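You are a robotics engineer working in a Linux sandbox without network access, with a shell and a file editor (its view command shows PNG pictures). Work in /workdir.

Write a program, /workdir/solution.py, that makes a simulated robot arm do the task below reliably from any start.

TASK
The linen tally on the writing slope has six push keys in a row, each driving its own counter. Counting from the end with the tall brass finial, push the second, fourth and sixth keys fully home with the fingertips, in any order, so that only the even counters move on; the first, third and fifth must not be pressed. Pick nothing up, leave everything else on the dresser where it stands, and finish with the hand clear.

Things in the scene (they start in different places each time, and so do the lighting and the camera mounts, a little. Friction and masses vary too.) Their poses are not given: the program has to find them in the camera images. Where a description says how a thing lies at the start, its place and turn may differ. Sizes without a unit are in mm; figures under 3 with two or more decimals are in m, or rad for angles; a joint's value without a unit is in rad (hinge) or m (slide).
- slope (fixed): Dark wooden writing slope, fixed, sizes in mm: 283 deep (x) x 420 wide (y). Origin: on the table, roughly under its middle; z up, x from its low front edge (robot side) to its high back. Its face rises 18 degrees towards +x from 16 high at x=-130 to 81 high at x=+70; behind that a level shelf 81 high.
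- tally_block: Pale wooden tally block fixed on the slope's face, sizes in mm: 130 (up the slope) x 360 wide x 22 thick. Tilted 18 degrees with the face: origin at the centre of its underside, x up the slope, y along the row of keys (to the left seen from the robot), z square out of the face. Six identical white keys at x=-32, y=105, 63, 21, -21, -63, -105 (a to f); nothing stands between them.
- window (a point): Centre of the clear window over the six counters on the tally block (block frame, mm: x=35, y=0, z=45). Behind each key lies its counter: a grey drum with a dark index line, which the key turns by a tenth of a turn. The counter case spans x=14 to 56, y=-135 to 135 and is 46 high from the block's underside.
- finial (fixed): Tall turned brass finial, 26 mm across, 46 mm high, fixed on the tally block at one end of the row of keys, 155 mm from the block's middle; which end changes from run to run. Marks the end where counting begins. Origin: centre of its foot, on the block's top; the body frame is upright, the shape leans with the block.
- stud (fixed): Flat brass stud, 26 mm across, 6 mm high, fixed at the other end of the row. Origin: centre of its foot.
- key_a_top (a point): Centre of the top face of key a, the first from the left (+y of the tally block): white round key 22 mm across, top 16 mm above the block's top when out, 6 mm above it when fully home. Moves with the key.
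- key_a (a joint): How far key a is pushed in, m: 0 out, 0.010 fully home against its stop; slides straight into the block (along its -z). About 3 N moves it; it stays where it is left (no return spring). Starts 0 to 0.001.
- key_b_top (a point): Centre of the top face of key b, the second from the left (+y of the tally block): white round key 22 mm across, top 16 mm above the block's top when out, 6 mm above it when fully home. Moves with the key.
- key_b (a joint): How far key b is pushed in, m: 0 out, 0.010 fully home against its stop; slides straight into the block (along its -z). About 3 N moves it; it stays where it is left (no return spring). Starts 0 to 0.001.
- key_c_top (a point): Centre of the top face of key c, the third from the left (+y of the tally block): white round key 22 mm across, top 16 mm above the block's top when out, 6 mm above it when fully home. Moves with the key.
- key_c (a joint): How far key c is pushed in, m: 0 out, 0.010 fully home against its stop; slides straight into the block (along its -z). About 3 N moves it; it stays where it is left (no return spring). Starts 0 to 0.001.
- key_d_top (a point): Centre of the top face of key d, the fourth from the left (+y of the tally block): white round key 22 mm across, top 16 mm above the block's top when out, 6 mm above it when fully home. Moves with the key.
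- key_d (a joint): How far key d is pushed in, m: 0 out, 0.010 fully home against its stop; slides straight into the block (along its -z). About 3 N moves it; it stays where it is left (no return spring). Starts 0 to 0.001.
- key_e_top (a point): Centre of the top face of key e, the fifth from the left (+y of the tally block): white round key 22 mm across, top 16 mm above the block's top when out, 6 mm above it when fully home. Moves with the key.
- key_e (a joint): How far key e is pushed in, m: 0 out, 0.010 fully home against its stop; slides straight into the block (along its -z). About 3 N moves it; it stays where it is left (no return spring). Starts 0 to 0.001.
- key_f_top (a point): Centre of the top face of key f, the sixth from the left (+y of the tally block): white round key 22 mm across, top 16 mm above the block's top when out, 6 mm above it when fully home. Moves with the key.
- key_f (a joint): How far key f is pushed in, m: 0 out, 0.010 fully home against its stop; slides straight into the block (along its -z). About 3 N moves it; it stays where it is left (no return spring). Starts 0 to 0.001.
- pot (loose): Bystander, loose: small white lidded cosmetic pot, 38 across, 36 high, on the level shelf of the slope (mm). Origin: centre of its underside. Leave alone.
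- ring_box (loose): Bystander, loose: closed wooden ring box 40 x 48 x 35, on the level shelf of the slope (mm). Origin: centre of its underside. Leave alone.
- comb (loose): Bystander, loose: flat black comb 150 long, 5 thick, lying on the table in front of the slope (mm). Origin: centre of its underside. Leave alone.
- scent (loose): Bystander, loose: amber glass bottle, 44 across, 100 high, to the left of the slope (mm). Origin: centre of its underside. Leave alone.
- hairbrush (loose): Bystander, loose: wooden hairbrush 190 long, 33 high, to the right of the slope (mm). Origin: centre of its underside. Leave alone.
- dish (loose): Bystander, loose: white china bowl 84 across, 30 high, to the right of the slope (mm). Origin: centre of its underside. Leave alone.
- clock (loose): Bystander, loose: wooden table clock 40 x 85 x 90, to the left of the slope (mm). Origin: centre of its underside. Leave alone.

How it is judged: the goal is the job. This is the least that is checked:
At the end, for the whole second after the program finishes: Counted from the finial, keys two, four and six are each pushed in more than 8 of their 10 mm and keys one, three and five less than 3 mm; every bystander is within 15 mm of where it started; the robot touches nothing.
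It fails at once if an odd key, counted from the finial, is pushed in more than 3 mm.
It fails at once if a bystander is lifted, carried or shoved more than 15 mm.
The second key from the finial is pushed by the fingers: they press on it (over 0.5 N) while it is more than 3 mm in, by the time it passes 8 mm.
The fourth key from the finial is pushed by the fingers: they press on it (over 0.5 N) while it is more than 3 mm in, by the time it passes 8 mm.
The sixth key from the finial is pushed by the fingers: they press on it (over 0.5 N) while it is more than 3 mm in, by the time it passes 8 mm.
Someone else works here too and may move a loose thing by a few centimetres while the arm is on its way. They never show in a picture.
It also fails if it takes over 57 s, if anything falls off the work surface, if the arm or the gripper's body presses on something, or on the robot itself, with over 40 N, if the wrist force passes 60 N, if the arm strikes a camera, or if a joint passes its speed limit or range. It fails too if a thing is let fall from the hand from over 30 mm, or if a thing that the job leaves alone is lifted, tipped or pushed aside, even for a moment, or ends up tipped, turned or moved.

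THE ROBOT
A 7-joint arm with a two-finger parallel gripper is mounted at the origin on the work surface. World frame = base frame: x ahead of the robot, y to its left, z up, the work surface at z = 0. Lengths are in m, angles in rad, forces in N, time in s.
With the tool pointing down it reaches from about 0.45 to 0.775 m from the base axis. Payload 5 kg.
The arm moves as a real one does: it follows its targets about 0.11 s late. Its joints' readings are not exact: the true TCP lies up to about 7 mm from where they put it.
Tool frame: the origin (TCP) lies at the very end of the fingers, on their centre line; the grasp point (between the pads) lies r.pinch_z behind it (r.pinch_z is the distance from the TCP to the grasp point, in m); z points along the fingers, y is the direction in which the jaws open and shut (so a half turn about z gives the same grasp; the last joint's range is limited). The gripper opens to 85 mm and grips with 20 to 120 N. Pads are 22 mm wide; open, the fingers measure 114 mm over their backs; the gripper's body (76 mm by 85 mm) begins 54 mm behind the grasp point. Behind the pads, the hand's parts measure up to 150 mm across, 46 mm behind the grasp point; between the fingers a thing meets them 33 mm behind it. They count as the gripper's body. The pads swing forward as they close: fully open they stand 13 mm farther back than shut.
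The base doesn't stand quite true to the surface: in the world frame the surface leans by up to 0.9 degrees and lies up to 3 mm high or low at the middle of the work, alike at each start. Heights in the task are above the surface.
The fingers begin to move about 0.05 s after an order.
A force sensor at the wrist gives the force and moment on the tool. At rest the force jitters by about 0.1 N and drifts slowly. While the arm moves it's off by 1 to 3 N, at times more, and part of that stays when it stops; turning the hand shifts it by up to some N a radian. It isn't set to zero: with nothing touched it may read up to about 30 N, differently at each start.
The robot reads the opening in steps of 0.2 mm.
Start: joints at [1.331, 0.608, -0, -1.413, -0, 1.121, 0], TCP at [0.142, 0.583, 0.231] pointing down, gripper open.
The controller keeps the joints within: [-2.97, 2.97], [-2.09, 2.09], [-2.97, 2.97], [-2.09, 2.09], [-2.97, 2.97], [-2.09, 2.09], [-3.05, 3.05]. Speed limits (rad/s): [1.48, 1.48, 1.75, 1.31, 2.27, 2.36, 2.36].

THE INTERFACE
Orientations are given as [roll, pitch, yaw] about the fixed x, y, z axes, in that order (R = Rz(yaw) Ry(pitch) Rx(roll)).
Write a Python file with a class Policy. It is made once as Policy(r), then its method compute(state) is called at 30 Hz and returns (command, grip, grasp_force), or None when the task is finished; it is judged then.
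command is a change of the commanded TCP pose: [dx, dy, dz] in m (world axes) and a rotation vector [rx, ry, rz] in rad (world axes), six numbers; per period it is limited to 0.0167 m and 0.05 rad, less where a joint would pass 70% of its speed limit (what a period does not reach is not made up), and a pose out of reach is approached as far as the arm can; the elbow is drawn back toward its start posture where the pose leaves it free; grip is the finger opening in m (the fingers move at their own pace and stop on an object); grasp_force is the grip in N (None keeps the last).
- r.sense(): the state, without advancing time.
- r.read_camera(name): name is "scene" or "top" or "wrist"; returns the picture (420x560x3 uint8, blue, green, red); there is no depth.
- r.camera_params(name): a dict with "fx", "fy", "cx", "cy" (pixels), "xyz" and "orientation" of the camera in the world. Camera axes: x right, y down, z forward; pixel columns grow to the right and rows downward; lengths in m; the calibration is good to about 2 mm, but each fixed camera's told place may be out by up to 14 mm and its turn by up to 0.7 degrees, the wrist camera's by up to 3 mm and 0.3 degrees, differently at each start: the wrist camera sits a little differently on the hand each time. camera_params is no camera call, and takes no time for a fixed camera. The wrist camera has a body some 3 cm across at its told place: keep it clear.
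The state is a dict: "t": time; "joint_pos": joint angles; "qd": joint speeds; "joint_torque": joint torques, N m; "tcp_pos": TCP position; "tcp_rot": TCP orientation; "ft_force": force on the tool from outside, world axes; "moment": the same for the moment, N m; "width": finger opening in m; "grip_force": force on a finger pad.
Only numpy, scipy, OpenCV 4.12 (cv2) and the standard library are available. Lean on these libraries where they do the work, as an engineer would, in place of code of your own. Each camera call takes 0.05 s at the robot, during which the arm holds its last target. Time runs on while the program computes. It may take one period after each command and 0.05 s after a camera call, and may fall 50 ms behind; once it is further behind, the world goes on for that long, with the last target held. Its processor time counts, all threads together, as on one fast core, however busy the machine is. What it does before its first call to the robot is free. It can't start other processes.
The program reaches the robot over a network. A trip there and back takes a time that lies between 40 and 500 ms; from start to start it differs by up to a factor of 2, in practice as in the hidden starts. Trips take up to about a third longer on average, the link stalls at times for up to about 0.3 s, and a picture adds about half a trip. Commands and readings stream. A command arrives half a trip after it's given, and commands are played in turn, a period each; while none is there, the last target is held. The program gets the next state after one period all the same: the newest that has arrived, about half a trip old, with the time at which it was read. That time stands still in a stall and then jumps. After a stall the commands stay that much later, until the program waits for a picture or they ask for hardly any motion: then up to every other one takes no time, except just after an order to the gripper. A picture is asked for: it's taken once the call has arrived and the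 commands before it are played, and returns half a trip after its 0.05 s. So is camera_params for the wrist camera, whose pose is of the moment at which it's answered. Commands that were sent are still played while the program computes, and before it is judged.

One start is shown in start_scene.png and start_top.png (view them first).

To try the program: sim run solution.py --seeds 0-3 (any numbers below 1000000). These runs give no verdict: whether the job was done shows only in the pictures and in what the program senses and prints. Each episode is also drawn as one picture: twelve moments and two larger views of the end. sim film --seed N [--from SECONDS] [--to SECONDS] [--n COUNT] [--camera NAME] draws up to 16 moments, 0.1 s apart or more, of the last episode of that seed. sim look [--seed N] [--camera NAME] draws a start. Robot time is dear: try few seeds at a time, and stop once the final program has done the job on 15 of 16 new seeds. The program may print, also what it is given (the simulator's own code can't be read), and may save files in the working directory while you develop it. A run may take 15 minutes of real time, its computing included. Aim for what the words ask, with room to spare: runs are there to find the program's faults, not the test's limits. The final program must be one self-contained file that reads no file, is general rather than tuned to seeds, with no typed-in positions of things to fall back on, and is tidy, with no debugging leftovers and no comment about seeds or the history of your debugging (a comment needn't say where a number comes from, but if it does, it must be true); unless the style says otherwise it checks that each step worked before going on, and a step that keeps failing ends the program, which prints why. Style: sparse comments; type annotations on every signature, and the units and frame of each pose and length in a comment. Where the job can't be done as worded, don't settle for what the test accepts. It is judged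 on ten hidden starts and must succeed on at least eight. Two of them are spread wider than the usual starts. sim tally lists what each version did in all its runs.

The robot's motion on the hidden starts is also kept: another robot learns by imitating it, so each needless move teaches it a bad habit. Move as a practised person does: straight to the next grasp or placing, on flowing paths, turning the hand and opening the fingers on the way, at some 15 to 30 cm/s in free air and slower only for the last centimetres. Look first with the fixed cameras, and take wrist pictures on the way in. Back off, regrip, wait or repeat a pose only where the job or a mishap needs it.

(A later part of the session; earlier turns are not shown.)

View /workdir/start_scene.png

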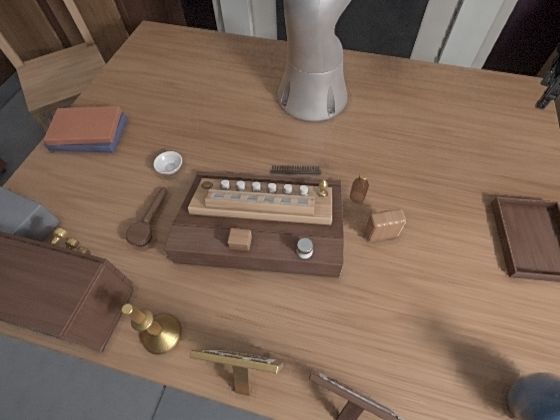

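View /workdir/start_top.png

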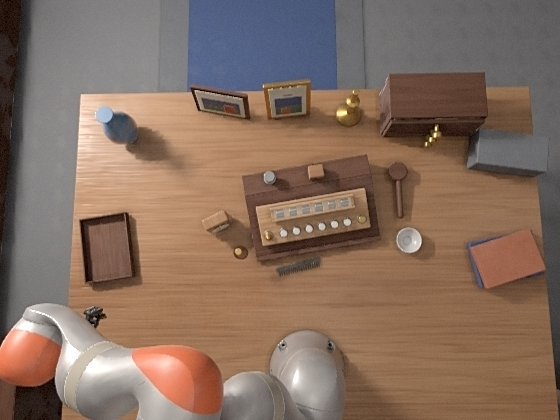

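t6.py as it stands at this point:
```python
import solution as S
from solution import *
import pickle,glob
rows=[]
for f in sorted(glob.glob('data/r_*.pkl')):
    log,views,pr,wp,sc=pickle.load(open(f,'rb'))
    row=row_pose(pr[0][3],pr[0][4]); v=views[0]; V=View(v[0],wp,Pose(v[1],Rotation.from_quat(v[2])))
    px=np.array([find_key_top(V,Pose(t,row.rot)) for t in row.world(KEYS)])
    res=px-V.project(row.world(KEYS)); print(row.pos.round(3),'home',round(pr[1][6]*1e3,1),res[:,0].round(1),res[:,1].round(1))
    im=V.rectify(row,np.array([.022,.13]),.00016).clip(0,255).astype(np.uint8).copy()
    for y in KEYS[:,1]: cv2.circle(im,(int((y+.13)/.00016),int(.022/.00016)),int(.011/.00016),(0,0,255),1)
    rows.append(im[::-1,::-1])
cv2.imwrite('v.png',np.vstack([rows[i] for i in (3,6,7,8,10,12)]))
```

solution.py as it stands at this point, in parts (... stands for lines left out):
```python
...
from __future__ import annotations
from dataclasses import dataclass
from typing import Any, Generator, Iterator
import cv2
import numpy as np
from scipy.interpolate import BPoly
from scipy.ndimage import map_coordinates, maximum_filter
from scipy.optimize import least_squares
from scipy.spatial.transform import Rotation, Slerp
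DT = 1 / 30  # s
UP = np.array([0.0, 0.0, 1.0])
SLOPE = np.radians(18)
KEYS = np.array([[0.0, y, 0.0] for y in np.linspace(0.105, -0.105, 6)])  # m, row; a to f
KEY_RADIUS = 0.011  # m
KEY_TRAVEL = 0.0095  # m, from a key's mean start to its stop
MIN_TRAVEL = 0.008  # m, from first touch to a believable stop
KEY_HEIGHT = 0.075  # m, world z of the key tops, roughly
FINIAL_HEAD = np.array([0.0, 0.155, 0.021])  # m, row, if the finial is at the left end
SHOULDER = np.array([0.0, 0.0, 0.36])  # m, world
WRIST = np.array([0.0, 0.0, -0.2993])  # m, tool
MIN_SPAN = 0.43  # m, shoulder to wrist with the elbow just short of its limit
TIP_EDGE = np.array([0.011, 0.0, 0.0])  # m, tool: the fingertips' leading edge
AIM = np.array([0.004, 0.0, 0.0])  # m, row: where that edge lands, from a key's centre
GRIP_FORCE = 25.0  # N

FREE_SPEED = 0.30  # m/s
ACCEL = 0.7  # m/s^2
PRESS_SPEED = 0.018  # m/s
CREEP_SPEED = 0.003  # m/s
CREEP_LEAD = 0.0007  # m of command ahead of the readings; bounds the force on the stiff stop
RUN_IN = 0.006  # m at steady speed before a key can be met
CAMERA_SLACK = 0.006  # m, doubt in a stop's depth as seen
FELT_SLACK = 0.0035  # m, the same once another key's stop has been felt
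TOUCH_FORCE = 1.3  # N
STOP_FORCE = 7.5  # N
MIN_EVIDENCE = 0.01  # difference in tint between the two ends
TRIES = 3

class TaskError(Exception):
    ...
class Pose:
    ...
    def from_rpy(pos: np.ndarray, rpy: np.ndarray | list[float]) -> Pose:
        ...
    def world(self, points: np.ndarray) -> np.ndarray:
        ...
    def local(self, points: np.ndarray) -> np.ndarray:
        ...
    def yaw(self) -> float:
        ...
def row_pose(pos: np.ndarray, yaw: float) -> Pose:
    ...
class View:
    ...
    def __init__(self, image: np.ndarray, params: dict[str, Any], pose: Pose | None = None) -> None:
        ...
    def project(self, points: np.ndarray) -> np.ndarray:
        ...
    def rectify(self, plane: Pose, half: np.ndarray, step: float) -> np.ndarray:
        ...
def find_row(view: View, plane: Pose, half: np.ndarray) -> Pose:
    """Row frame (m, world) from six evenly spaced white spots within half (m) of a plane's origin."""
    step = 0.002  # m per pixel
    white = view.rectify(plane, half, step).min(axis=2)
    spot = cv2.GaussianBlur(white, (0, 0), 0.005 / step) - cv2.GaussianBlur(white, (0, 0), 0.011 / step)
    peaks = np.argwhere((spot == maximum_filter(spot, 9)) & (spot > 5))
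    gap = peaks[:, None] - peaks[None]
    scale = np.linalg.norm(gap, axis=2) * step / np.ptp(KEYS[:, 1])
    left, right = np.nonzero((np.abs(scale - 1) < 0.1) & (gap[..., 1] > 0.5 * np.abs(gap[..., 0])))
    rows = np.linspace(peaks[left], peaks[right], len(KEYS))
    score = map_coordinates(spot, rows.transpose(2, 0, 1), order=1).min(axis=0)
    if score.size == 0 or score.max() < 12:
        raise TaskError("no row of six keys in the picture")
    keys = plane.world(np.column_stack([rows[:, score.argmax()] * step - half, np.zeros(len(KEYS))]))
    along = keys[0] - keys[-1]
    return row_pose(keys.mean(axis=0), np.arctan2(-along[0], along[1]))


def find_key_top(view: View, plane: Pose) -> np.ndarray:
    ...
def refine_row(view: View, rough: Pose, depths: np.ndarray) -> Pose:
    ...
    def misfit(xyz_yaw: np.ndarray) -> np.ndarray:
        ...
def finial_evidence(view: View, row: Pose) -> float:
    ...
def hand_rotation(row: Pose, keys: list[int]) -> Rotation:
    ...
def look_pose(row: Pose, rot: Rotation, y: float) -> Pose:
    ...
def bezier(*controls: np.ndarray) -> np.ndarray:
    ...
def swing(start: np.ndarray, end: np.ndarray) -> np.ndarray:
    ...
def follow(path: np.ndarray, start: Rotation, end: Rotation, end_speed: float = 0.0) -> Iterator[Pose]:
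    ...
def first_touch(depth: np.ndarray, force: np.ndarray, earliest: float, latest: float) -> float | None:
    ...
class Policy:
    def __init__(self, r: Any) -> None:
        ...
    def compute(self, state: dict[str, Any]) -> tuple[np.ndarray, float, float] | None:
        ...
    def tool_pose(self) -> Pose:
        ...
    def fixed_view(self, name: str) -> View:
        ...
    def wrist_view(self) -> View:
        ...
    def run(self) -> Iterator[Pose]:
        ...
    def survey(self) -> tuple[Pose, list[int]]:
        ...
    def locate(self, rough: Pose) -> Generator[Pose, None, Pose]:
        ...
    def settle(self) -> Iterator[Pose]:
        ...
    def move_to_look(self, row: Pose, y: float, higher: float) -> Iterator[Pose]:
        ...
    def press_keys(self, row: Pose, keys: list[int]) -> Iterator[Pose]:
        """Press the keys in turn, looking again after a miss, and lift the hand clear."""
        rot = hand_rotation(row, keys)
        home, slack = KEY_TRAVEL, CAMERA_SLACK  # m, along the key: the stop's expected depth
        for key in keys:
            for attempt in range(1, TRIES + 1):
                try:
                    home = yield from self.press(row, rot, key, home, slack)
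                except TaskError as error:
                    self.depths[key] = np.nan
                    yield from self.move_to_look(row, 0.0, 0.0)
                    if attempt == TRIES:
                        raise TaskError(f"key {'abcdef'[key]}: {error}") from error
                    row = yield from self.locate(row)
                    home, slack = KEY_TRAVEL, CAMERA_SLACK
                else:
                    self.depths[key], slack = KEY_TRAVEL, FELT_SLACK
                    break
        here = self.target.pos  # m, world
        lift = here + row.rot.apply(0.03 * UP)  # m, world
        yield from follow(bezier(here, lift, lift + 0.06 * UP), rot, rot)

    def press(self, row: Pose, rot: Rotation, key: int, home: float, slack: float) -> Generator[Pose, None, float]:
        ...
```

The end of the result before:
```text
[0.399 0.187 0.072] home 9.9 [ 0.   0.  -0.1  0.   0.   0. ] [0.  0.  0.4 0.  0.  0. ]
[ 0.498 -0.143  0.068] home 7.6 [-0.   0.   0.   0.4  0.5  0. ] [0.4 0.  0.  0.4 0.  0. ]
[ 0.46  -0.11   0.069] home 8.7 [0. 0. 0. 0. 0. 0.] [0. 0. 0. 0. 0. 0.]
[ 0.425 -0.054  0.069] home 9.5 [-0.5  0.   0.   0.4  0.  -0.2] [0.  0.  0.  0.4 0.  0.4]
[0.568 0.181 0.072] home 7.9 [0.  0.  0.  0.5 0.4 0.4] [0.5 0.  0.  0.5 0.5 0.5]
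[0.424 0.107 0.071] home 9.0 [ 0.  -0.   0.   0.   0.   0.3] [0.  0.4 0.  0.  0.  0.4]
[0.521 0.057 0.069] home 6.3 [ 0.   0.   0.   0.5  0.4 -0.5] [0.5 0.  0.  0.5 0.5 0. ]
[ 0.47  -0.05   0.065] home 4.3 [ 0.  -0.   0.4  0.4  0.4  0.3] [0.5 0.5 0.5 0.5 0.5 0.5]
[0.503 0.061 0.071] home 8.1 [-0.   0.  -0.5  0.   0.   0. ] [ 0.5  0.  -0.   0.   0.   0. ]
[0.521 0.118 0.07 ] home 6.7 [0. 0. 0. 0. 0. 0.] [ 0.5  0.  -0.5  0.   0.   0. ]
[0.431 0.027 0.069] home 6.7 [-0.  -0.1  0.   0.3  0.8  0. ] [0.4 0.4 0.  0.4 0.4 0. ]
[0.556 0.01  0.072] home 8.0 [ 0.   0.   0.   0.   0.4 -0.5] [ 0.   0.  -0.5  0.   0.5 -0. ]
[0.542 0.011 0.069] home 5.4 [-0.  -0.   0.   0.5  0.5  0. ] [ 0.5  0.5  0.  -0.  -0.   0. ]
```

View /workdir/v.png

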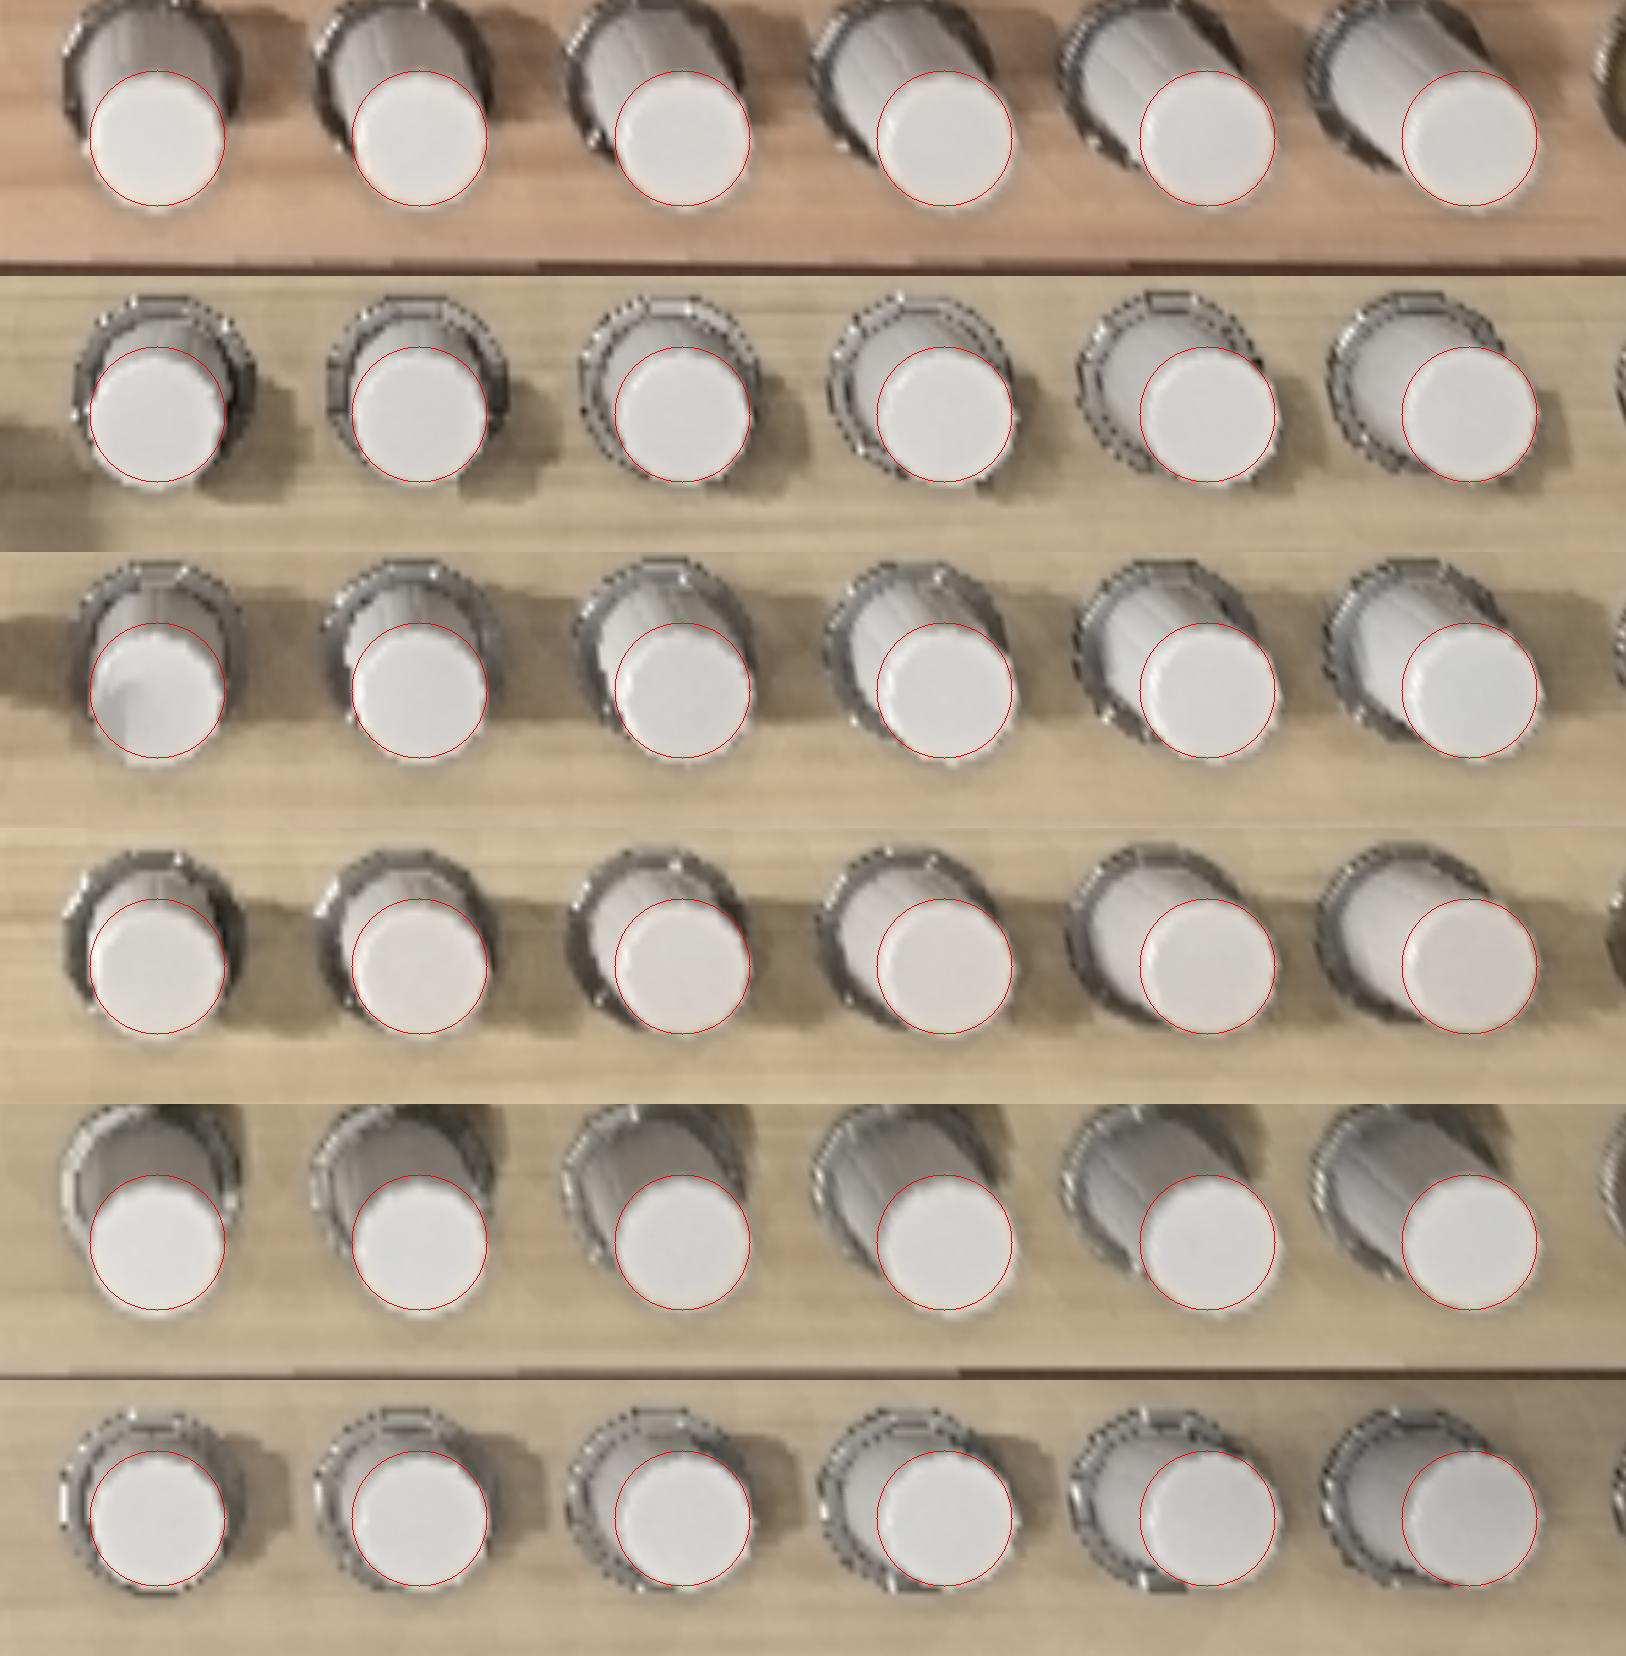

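```bash
cd /workdir; python3 - <<'E'
s=open('solution.py').read()
s=s.replace("CAMERA_SLACK = 0.006  # m, doubt in a stop's depth as seen","SEEN_HOME = KEY_TRAVEL - 0.002  # m; from the left of the row, keys look about 2 mm too deep\nCAMERA_SLACK = 0.0065  # m, doubt in a stop's depth as seen")
s=s.replace("home, slack = KEY_TRAVEL, CAMERA_SLACK","home, slack = SEEN_HOME, CAMERA_SLACK").replace("CREEP_LEAD = 0.0007","CREEP_LEAD = 0.0006")
open('solution.py','w').write(s)
E
grep -n SEEN_HOME solution.py; cat solution.py tail.py > dev.py; sim run dev.py --seeds 300-307 | grep -v drawn; python3 an.py 8
```

View /workdir/v.png

```text
45:SEEN_HOME = KEY_TRAVEL - 0.002  # m; from the left of the row, keys look about 2 mm too deep
321:        home, slack = SEEN_HOME, CAMERA_SLACK  # m, along the key: the stop's expected depth
332:                    home, slack = SEEN_HOME, CAMERA_SLACK
seed 300: ran (18.52 s)
  peaks (forces smoothed over 0.04 s; joint_speed as a share of its limit): {'wrist_N': 19.25, 'joint_speed': 0.37}
  printed:
    keys [0, 2, 4] rough [ 0.485 -0.053  0.077] -0.121
    0 home 9.1 t 8.3 tilt 7 | 2 home 10.2 t 11.7 tilt 7 | 4 home 11.3 t 15.4 tilt 7 | Keys two, four and six are home.
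    row [ 0.4773 -0.0546  0.0704] -0.123 end t 16.1167
seed 301: ran (18.15 s)
  peaks (forces smoothed over 0.04 s; joint_speed as a share of its limit): {'wrist_N': 18.49, 'joint_speed': 0.32}
  printed:
    keys [0, 2, 4] rough [0.464 0.005 0.078] 0.217
    0 home 7.8 t 8.3 tilt -0 | 2 home 8.6 t 11.4 tilt -0 | 4 home 9.5 t 15.0 tilt -0 | Keys two, four and six are home.
    row [0.4549 0.0081 0.0688] 0.217 end t 15.7167
seed 302: ran (17.36 s)
  peaks (forces smoothed over 0.04 s; joint_speed as a share of its limit): {'wrist_N': 22.27, 'joint_speed': 0.47}
  printed:
    keys [1, 3, 5] rough [0.547 0.018 0.073] 0.025
    1 home 8.1 t 7.5 tilt 17 | 3 home 9.1 t 10.8 tilt 17 | 5 home 10.1 t 14.2 tilt 17 | Keys two, four and six are home.
    row [0.5336 0.0191 0.0699] 0.026 end t 14.9833
seed 303: ran (18.36 s)
  peaks (forces smoothed over 0.04 s; joint_speed as a share of its limit): {'wrist_N': 23.22, 'joint_speed': 0.41}
  printed:
    keys [0, 2, 4] rough [0.577 0.045 0.072] -0.121
    0 home 6.3 t 8.3 tilt 18 | 2 home 7.4 t 11.8 tilt 18 | 4 home 8.5 t 15.1 tilt 18 | Keys two, four and six are home.
    row [0.5741 0.0522 0.0711] -0.117 end t 15.8083
seed 304: ran (18.4 s)
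  peaks (forces smoothed over 0.04 s; joint_speed as a share of its limit): {'wrist_N': 22.14, 'joint_speed': 0.43}
  printed:
    keys [1, 3, 5] rough [ 0.517 -0.002  0.075] 0.068
    1 home 6.5 t 8.5 tilt 13 | 3 home 7.4 t 11.6 tilt 13 | 5 home 8.5 t 15.1 tilt 13 | Keys two, four and six are home.
    row [ 0.5151 -0.      0.0693] 0.065 end t 15.8833
seed 305: ran (16.59 s)
  peaks (forces smoothed over 0.04 s; joint_speed as a share of its limit): {'wrist_N': 24.63, 'joint_speed': 0.39}
  printed:
    keys [0, 2, 4] rough [0.574 0.156 0.074] 0.033
    0 home 6.1 t 6.8 tilt 18 | 2 home 6.9 t 9.9 tilt 18 | 4 home 7.9 t 13.4 tilt 18 | Keys two, four and six are home.
    row [0.5701 0.1426 0.0711] 0.025 end t 14.1167
seed 306: ran (17.52 s)
  peaks (forces smoothed over 0.04 s; joint_speed as a share of its limit): {'wrist_N': 17.28, 'joint_speed': 0.38}
  printed:
    keys [0, 2, 4] rough [ 0.493 -0.006  0.074] 0.189
    0 home 8.5 t 8.1 tilt 5 | 2 home 9.3 t 11.4 tilt 5 | 4 home 10.3 t 14.4 tilt 5 | Keys two, four and six are home.
    row [ 0.486  -0.0064  0.0699] 0.182 end t 15.1167
seed 307: ran (21.77 s)
  peaks (forces smoothed over 0.04 s; joint_speed as a share of its limit): {'wrist_N': 22.38, 'joint_speed': 0.44}
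  printed:
    keys [0, 2, 4] rough [0.514 0.07  0.072] 0.207
    0 home 7.8 t 8.7 tilt 13 | 2 home 8.5 t 12.0 tilt 13 | 4 home 9.2 t 18.3 tilt 13 | Keys two, four and six are home.
    row [0.5169 0.0558 0.0715] 0.207 end t 18.9917
8 run
data/r_1799214140810244806.pkl [0.534 0.019 0.07 ] lag at picture [ 0.01 -0.01  0.01] maxq4 2.031
   key 1 touch -1.0 deepest 8.2 peak 15.9 dur 3.0
   key 3 touch -0.9 deepest 9.3 peak 22.8 dur 3.3
   key 5 touch -0.1 deepest 10.4 peak 21.5 dur 3.4
data/r_1799214142582677460.pkl [ 0.477 -0.055  0.07 ] lag at picture [0.01 0.02 0.  ] maxq4 2.027
   key 0 touch -0.9 deepest 9.4 peak 17.8 dur 3.9
   key 2 touch 0.0 deepest 10.4 peak 18.1 dur 3.4
   key 4 touch 0.9 deepest 11.6 peak 19.7 dur 3.7
data/r_1799214142719537622.pkl [0.455 0.008 0.069] lag at picture [0.01 0.01 0.  ] maxq4 2.024
   key 0 touch -2.5 deepest 8.1 peak 19.3 dur 4.1
   key 2 touch -1.0 deepest 8.8 peak 16.1 dur 3.1
   key 4 touch -0.8 deepest 9.8 peak 18.4 dur 3.6
data/r_1799214142848712144.pkl [0.574 0.052 0.071] lag at picture [ 0.01 -0.03  0.01] maxq4 1.942
   key 0 touch -3.6 deepest 6.5 peak 21.0 dur 3.9
   key 2 touch -2.5 deepest 7.6 peak 23.9 dur 3.6
   key 4 touch -1.1 deepest 8.7 peak 21.2 dur 3.2
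data/r_1799214155482173651.pkl [ 0.515 -0.     0.069] lag at picture [0. 0. 0.] maxq4 2.035
   key 1 touch -3.6 deepest 6.7 peak 18.4 dur 3.9
   key 3 touch -2.2 deepest 7.7 peak 18.0 dur 3.2
   key 5 touch -1.4 deepest 8.7 peak 22.1 dur 3.5
data/r_1799214156632314643.pkl [ 0.486 -0.006  0.07 ] lag at picture [0.01 0.02 0.  ] maxq4 2.024
   key 0 touch -1.6 deepest 8.7 peak 17.9 dur 3.9
   key 2 touch -0.7 deepest 9.6 peak 18.0 dur 3.3
   key 4 touch 0.8 deepest 10.5 peak 16.7 dur 3.0
data/r_1799214156653428722.pkl [0.57  0.143 0.071] lag at picture [ 0.02 -0.03  0.01] maxq4 1.91
   key 0 touch -3.0 deepest 6.2 peak 15.6 dur 2.9
   key 2 touch -2.6 deepest 7.1 peak 20.3 dur 3.1
   key 4 touch -2.0 deepest 8.1 peak 24.6 dur 3.4
data/r_1799214159195163680.pkl [0.517 0.056 0.072] lag at picture [0.   0.01 0.  ] maxq4 2.027
   key 0 touch -2.1 deepest 8.1 peak 22.3 dur 4.2
   key 2 touch -0.9 deepest 8.7 peak 21.2 dur 3.2
   key 4 touch -3.5 deepest 9.5 peak 20.9 dur 6.3
```

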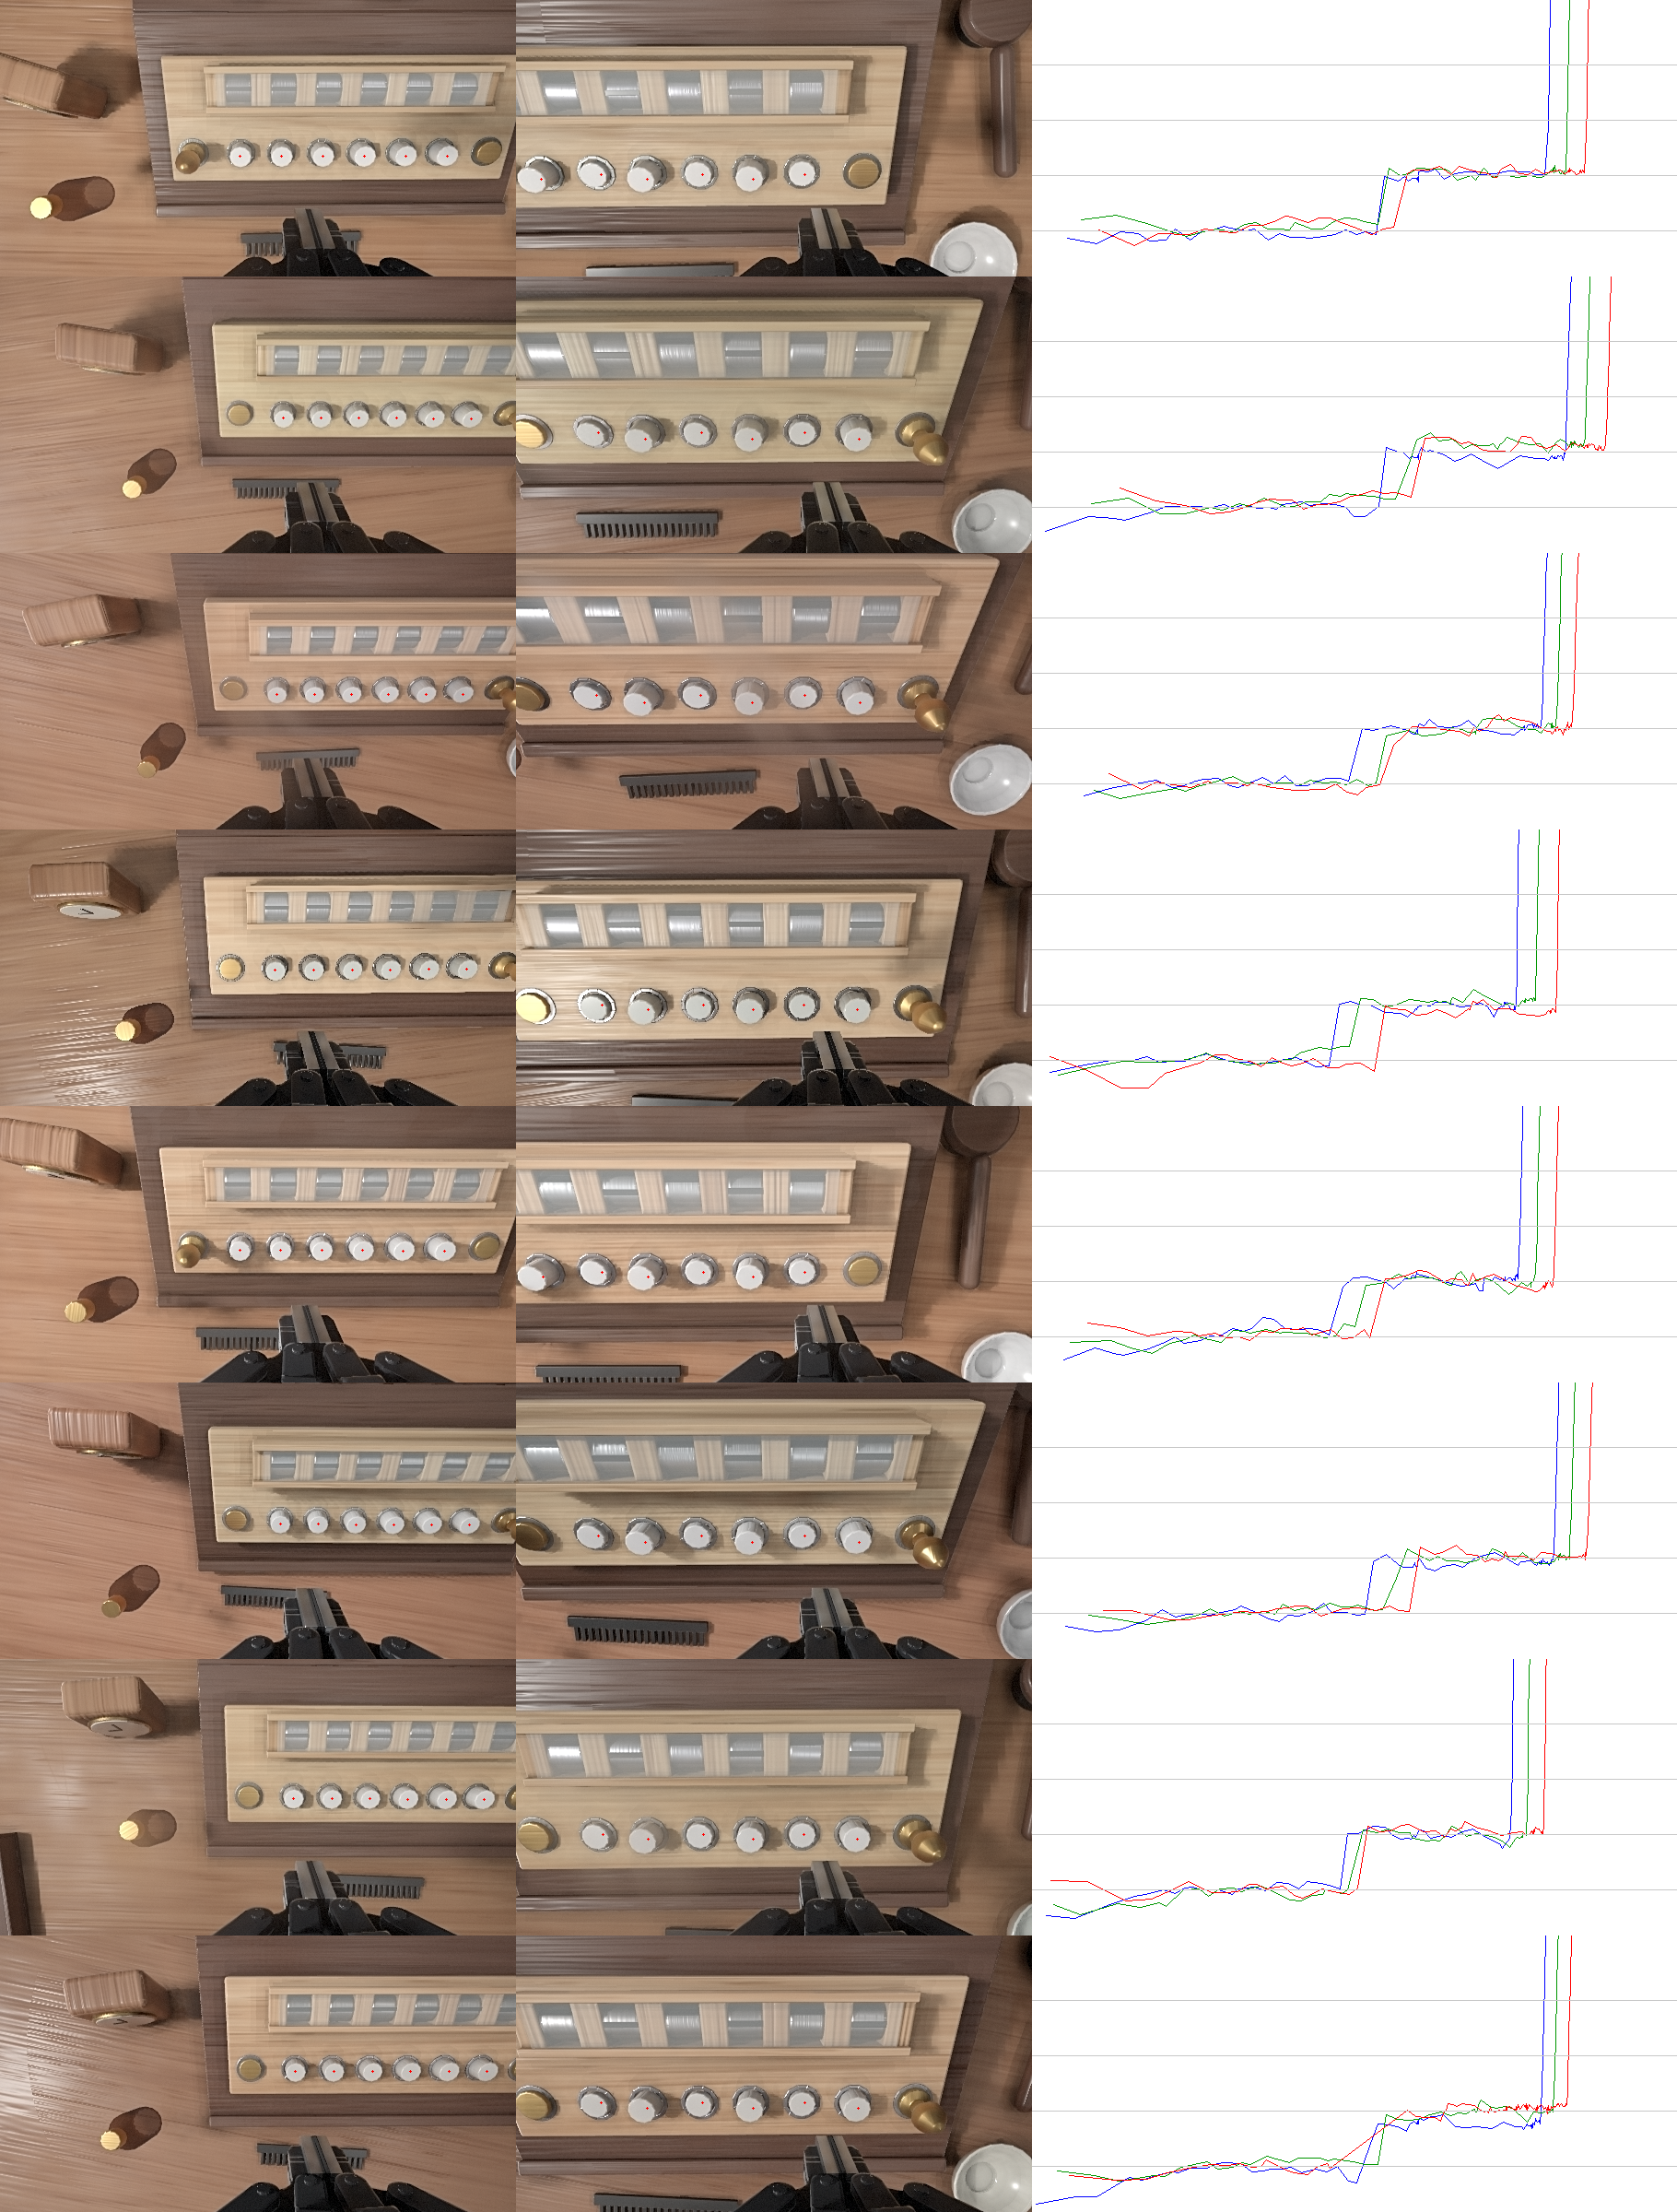

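```bash
cd /workdir; sim run solution.py --seeds 308-315 | tee out.txt | grep -v drawn; python3 - <<'E'
import re,cv2,numpy as np
f=re.findall(r'picture: (\S+)',open('/workdir/out.txt').read())
ims=[cv2.imread(x)[675:] for x in f]
cv2.imwrite('/workdir/v.png',np.vstack([np.hstack([cv2.resize(i,None,fx=.8,fy=.8) for i in ims[k:k+2]]) for k in range(0,8,2)]))
E
sed 's/^    if score.size == 0/    SC.append(score.max())\n&/' solution.py > s2.py; echo "SC=[]" >> s2.py; python3 - <<'E'
from s2 import *
import pickle,glob
for f in sorted(glob.glob('data/r_*.pkl')):
    log,views,pr,wp,sc=pickle.load(open(f,'rb')); v=views[0]
    refine_row(View(v[0],wp,Pose(v[1],Rotation.from_quat(v[2]))),row_pose(pr[0][3]+[.02,-.02,.005],pr[0][4]+.03),np.zeros(6))
print('wrist scores',np.round(sorted(SC)))
start=Pose.from_rpy([.1425,.5828,.2313],[np.pi,0,1.331]); worst=[]
for x in(.35,.4,.5,.6,.66):
  for y in(-.28,0,.28):
    for yaw in(-.45,0,.45):
      for keys in([0,2,4],[1,3,5]):
        row=row_pose([x,y,.07],yaw)
        try: rot=hand_rotation(row,keys)
        except TaskError as e: print(x,y,yaw,e); continue
        l=look_pose(row,rot,KEYS[keys[0],1]); P=list(follow(swing(start.pos,l.pos),start.rot,rot))
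        d=[np.linalg.norm(p.world(WRIST)-SHOULDER) for p in P]
        worst.append((min(d),max(d),max(np.linalg.norm(a.pos-b.pos) for a,b in zip(P,P[1:])),max((a.rot*b.rot.inv()).magnitude() for a,b in zip(P,P[1:]))))
w=np.array(worst);print(w[:,0].min(),w.max(0))
E
```

View /workdir/v.png

```text
seed 308: ran (16.24 s)
  peaks (forces smoothed over 0.04 s; joint_speed as a share of its limit): {'wrist_N': 18.05, 'joint_speed': 0.33}
  printed:
    Keys two, four and six are home.
seed 309: ran (17.72 s)
  peaks (forces smoothed over 0.04 s; joint_speed as a share of its limit): {'wrist_N': 21.4, 'joint_speed': 0.38}
  printed:
    Keys two, four and six are home.
seed 310: ran (15.21 s)
  peaks (forces smoothed over 0.04 s; joint_speed as a share of its limit): {'wrist_N': 18.73, 'joint_speed': 0.33}
  printed:
    Keys two, four and six are home.
seed 311: ran (17.4 s)
  peaks (forces smoothed over 0.04 s; joint_speed as a share of its limit): {'wrist_N': 20.23, 'joint_speed': 0.37}
  printed:
    Keys two, four and six are home.
seed 312: ran (16.03 s)
  peaks (forces smoothed over 0.04 s; joint_speed as a share of its limit): {'wrist_N': 17.24, 'joint_speed': 0.33}
  printed:
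    Keys two, four and six are home.
seed 313: ran (15.5 s)
  peaks (forces smoothed over 0.04 s; joint_speed as a share of its limit): {'wrist_N': 19.0, 'joint_speed': 0.42}
  printed:
    Keys two, four and six are home.
seed 314: ran (16.11 s)
  peaks (forces smoothed over 0.04 s; joint_speed as a share of its limit): {'wrist_N': 24.11, 'joint_speed': 0.39}
  printed:
    Keys two, four and six are home.
seed 315: ran (16.34 s)
  peaks (forces smoothed over 0.04 s; joint_speed as a share of its limit): {'wrist_N': 26.52, 'joint_speed': 0.47}
  printed:
    Keys two, four and six are home.
8 run
wrist scores [30. 32. 32. 34. 34. 35. 35. 35. 36. 36. 38. 38. 38. 39. 41. 41. 42. 43.
 43. 44. 45.]
0.35 -0.28 0.45 the keys are too near the base to reach
0.35 0 -0.45 the keys are too near the base to reach
0.35 0 -0.45 the keys are too near the base to reach
0.35 0 0.45 the keys are too near the base to reach
0.35 0 0.45 the keys are too near the base to reach
0.35 0.28 -0.45 the keys are too near the base to reach
0.4301225910496319 [0.62401478 0.73959479 0.00999881 0.04677746]
```

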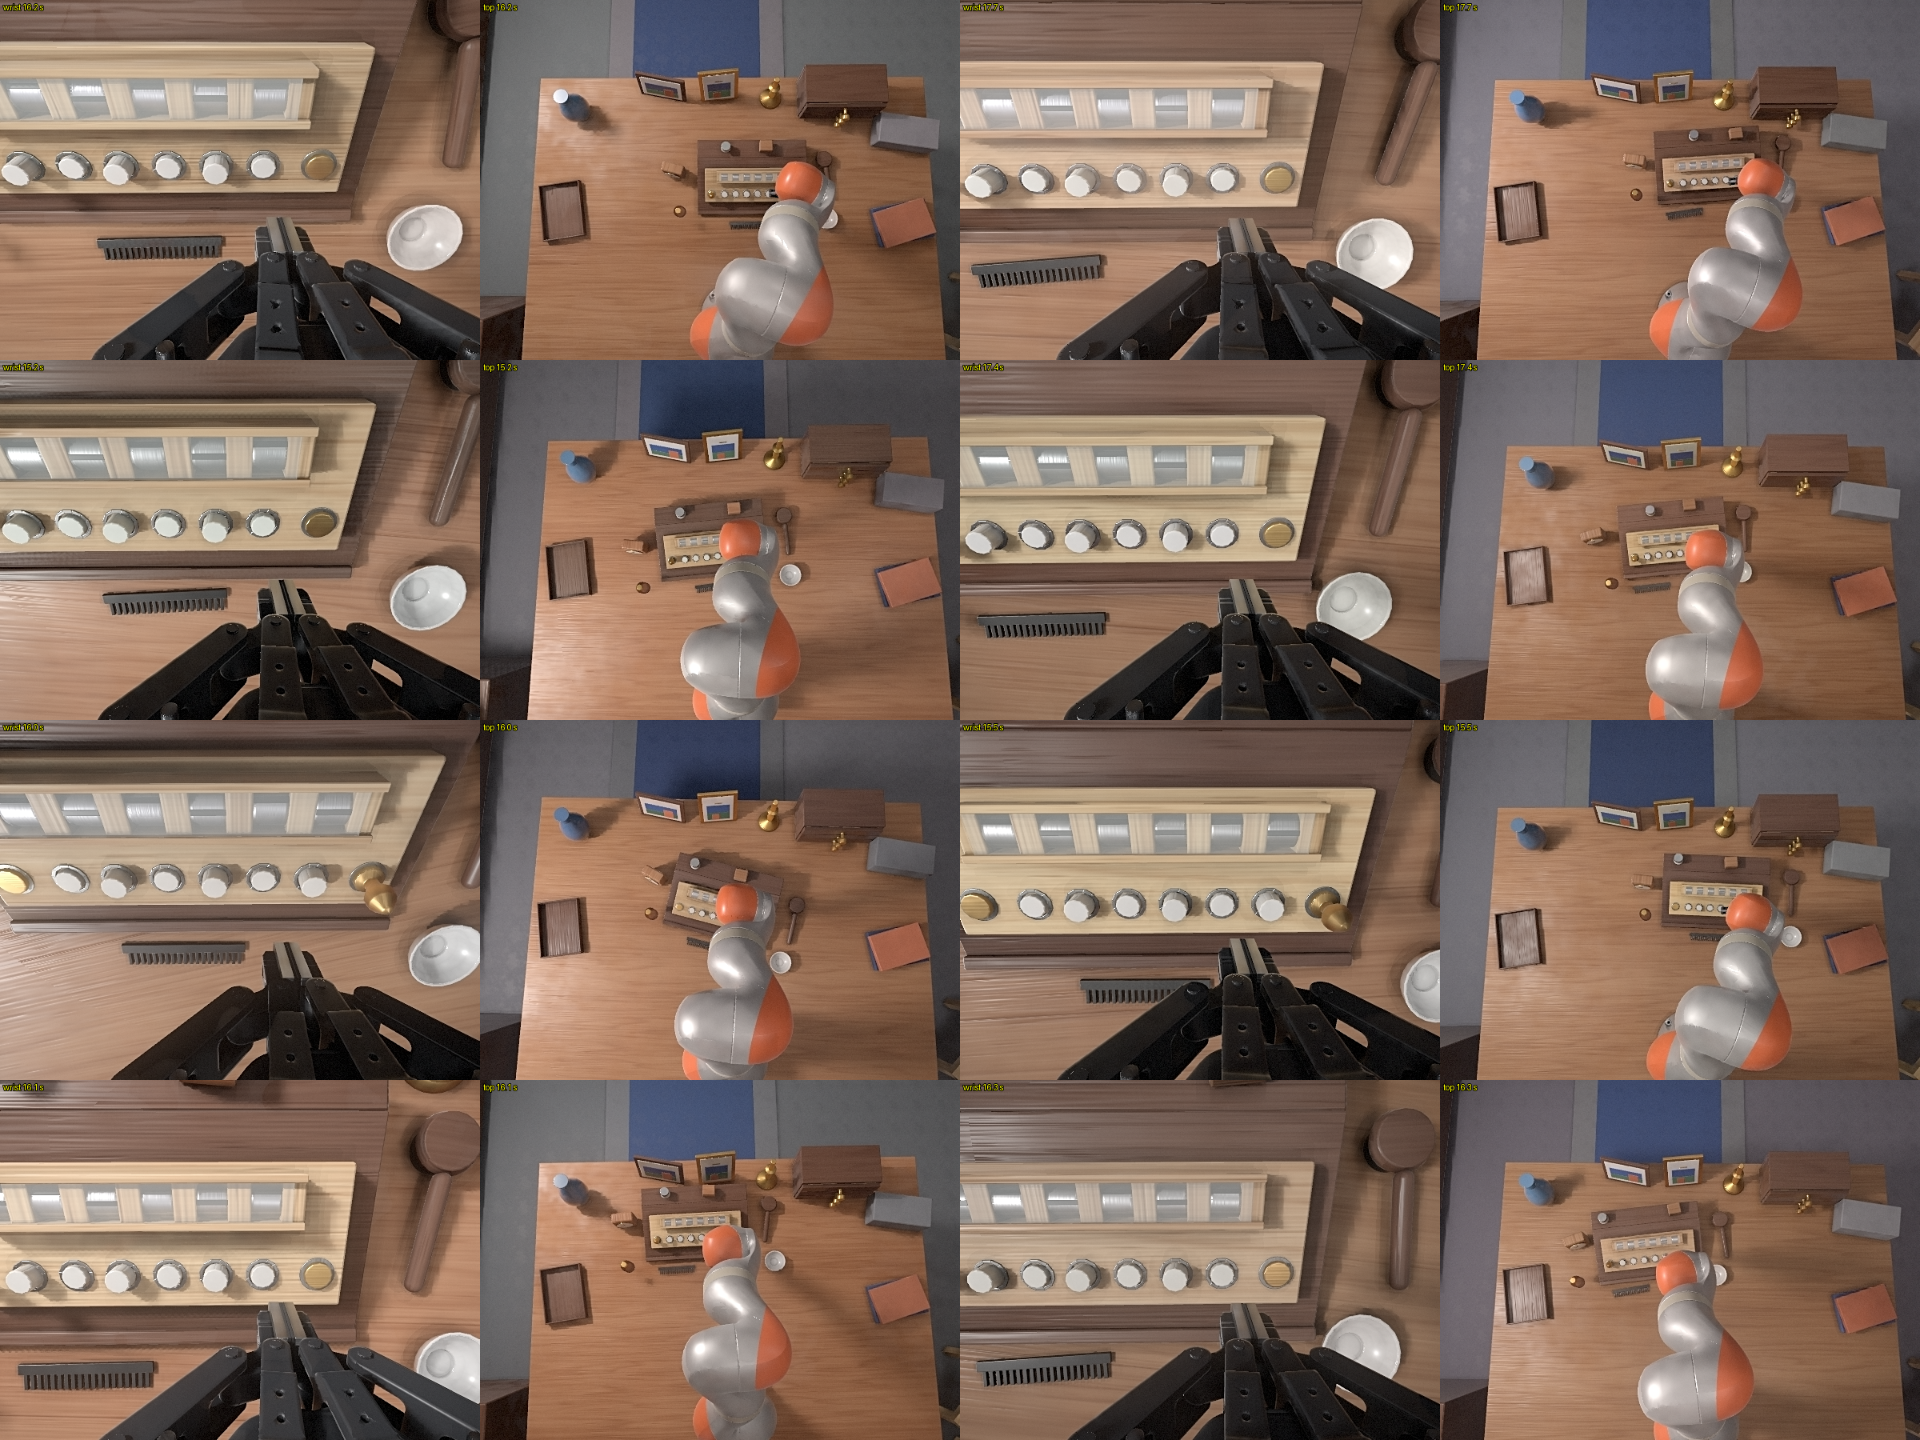

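```bash
cd /workdir; rm -rf base.py probe.py t?.py v.py v.png s2.py dev.py fault.py tail.py an.py out.txt looks data __pycache__; ls; sim tally; grep -n "print\|open(\|seed" solution.py
```

```text
pics
solution.py
start_scene.png
start_top.png
version 1, probe.py: 4 runs, on seeds 0-3; peak wrist force 0 N, highest fall 0 mm, largest shift of a thing to be left alone 0 mm
version 2, probe.py: 2 runs, on seeds 1,3; peak wrist force 42 N, highest fall 0 mm, largest shift of a thing to be left alone 0 mm
version 3, dev.py: 4 runs, on seeds 0-3; peak wrist force 23 N, highest fall 0 mm, largest shift of a thing to be left alone 0 mm
version 4, fault.py: 1 runs, on seeds 104; peak wrist force 25 N, highest fall 0 mm, largest shift of a thing to be left alone 0 mm
version 5, dev.py: 8 runs, on seeds 200-207; peak wrist force 33 N, highest fall 0 mm, largest shift of a thing to be left alone 0 mm
version 6, dev.py: 8 runs, on seeds 300-307; peak wrist force 25 N, highest fall 0 mm, largest shift of a thing to be left alone 0 mm
version 7, solution.py as it stands: 8 runs, on seeds 308-315; peak wrist force 26 N, highest fall 0 mm, largest shift of a thing to be left alone 0 mm
269:            print(f"Stopped: {error}")
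271:            print("Keys two, four and six are home.")
```

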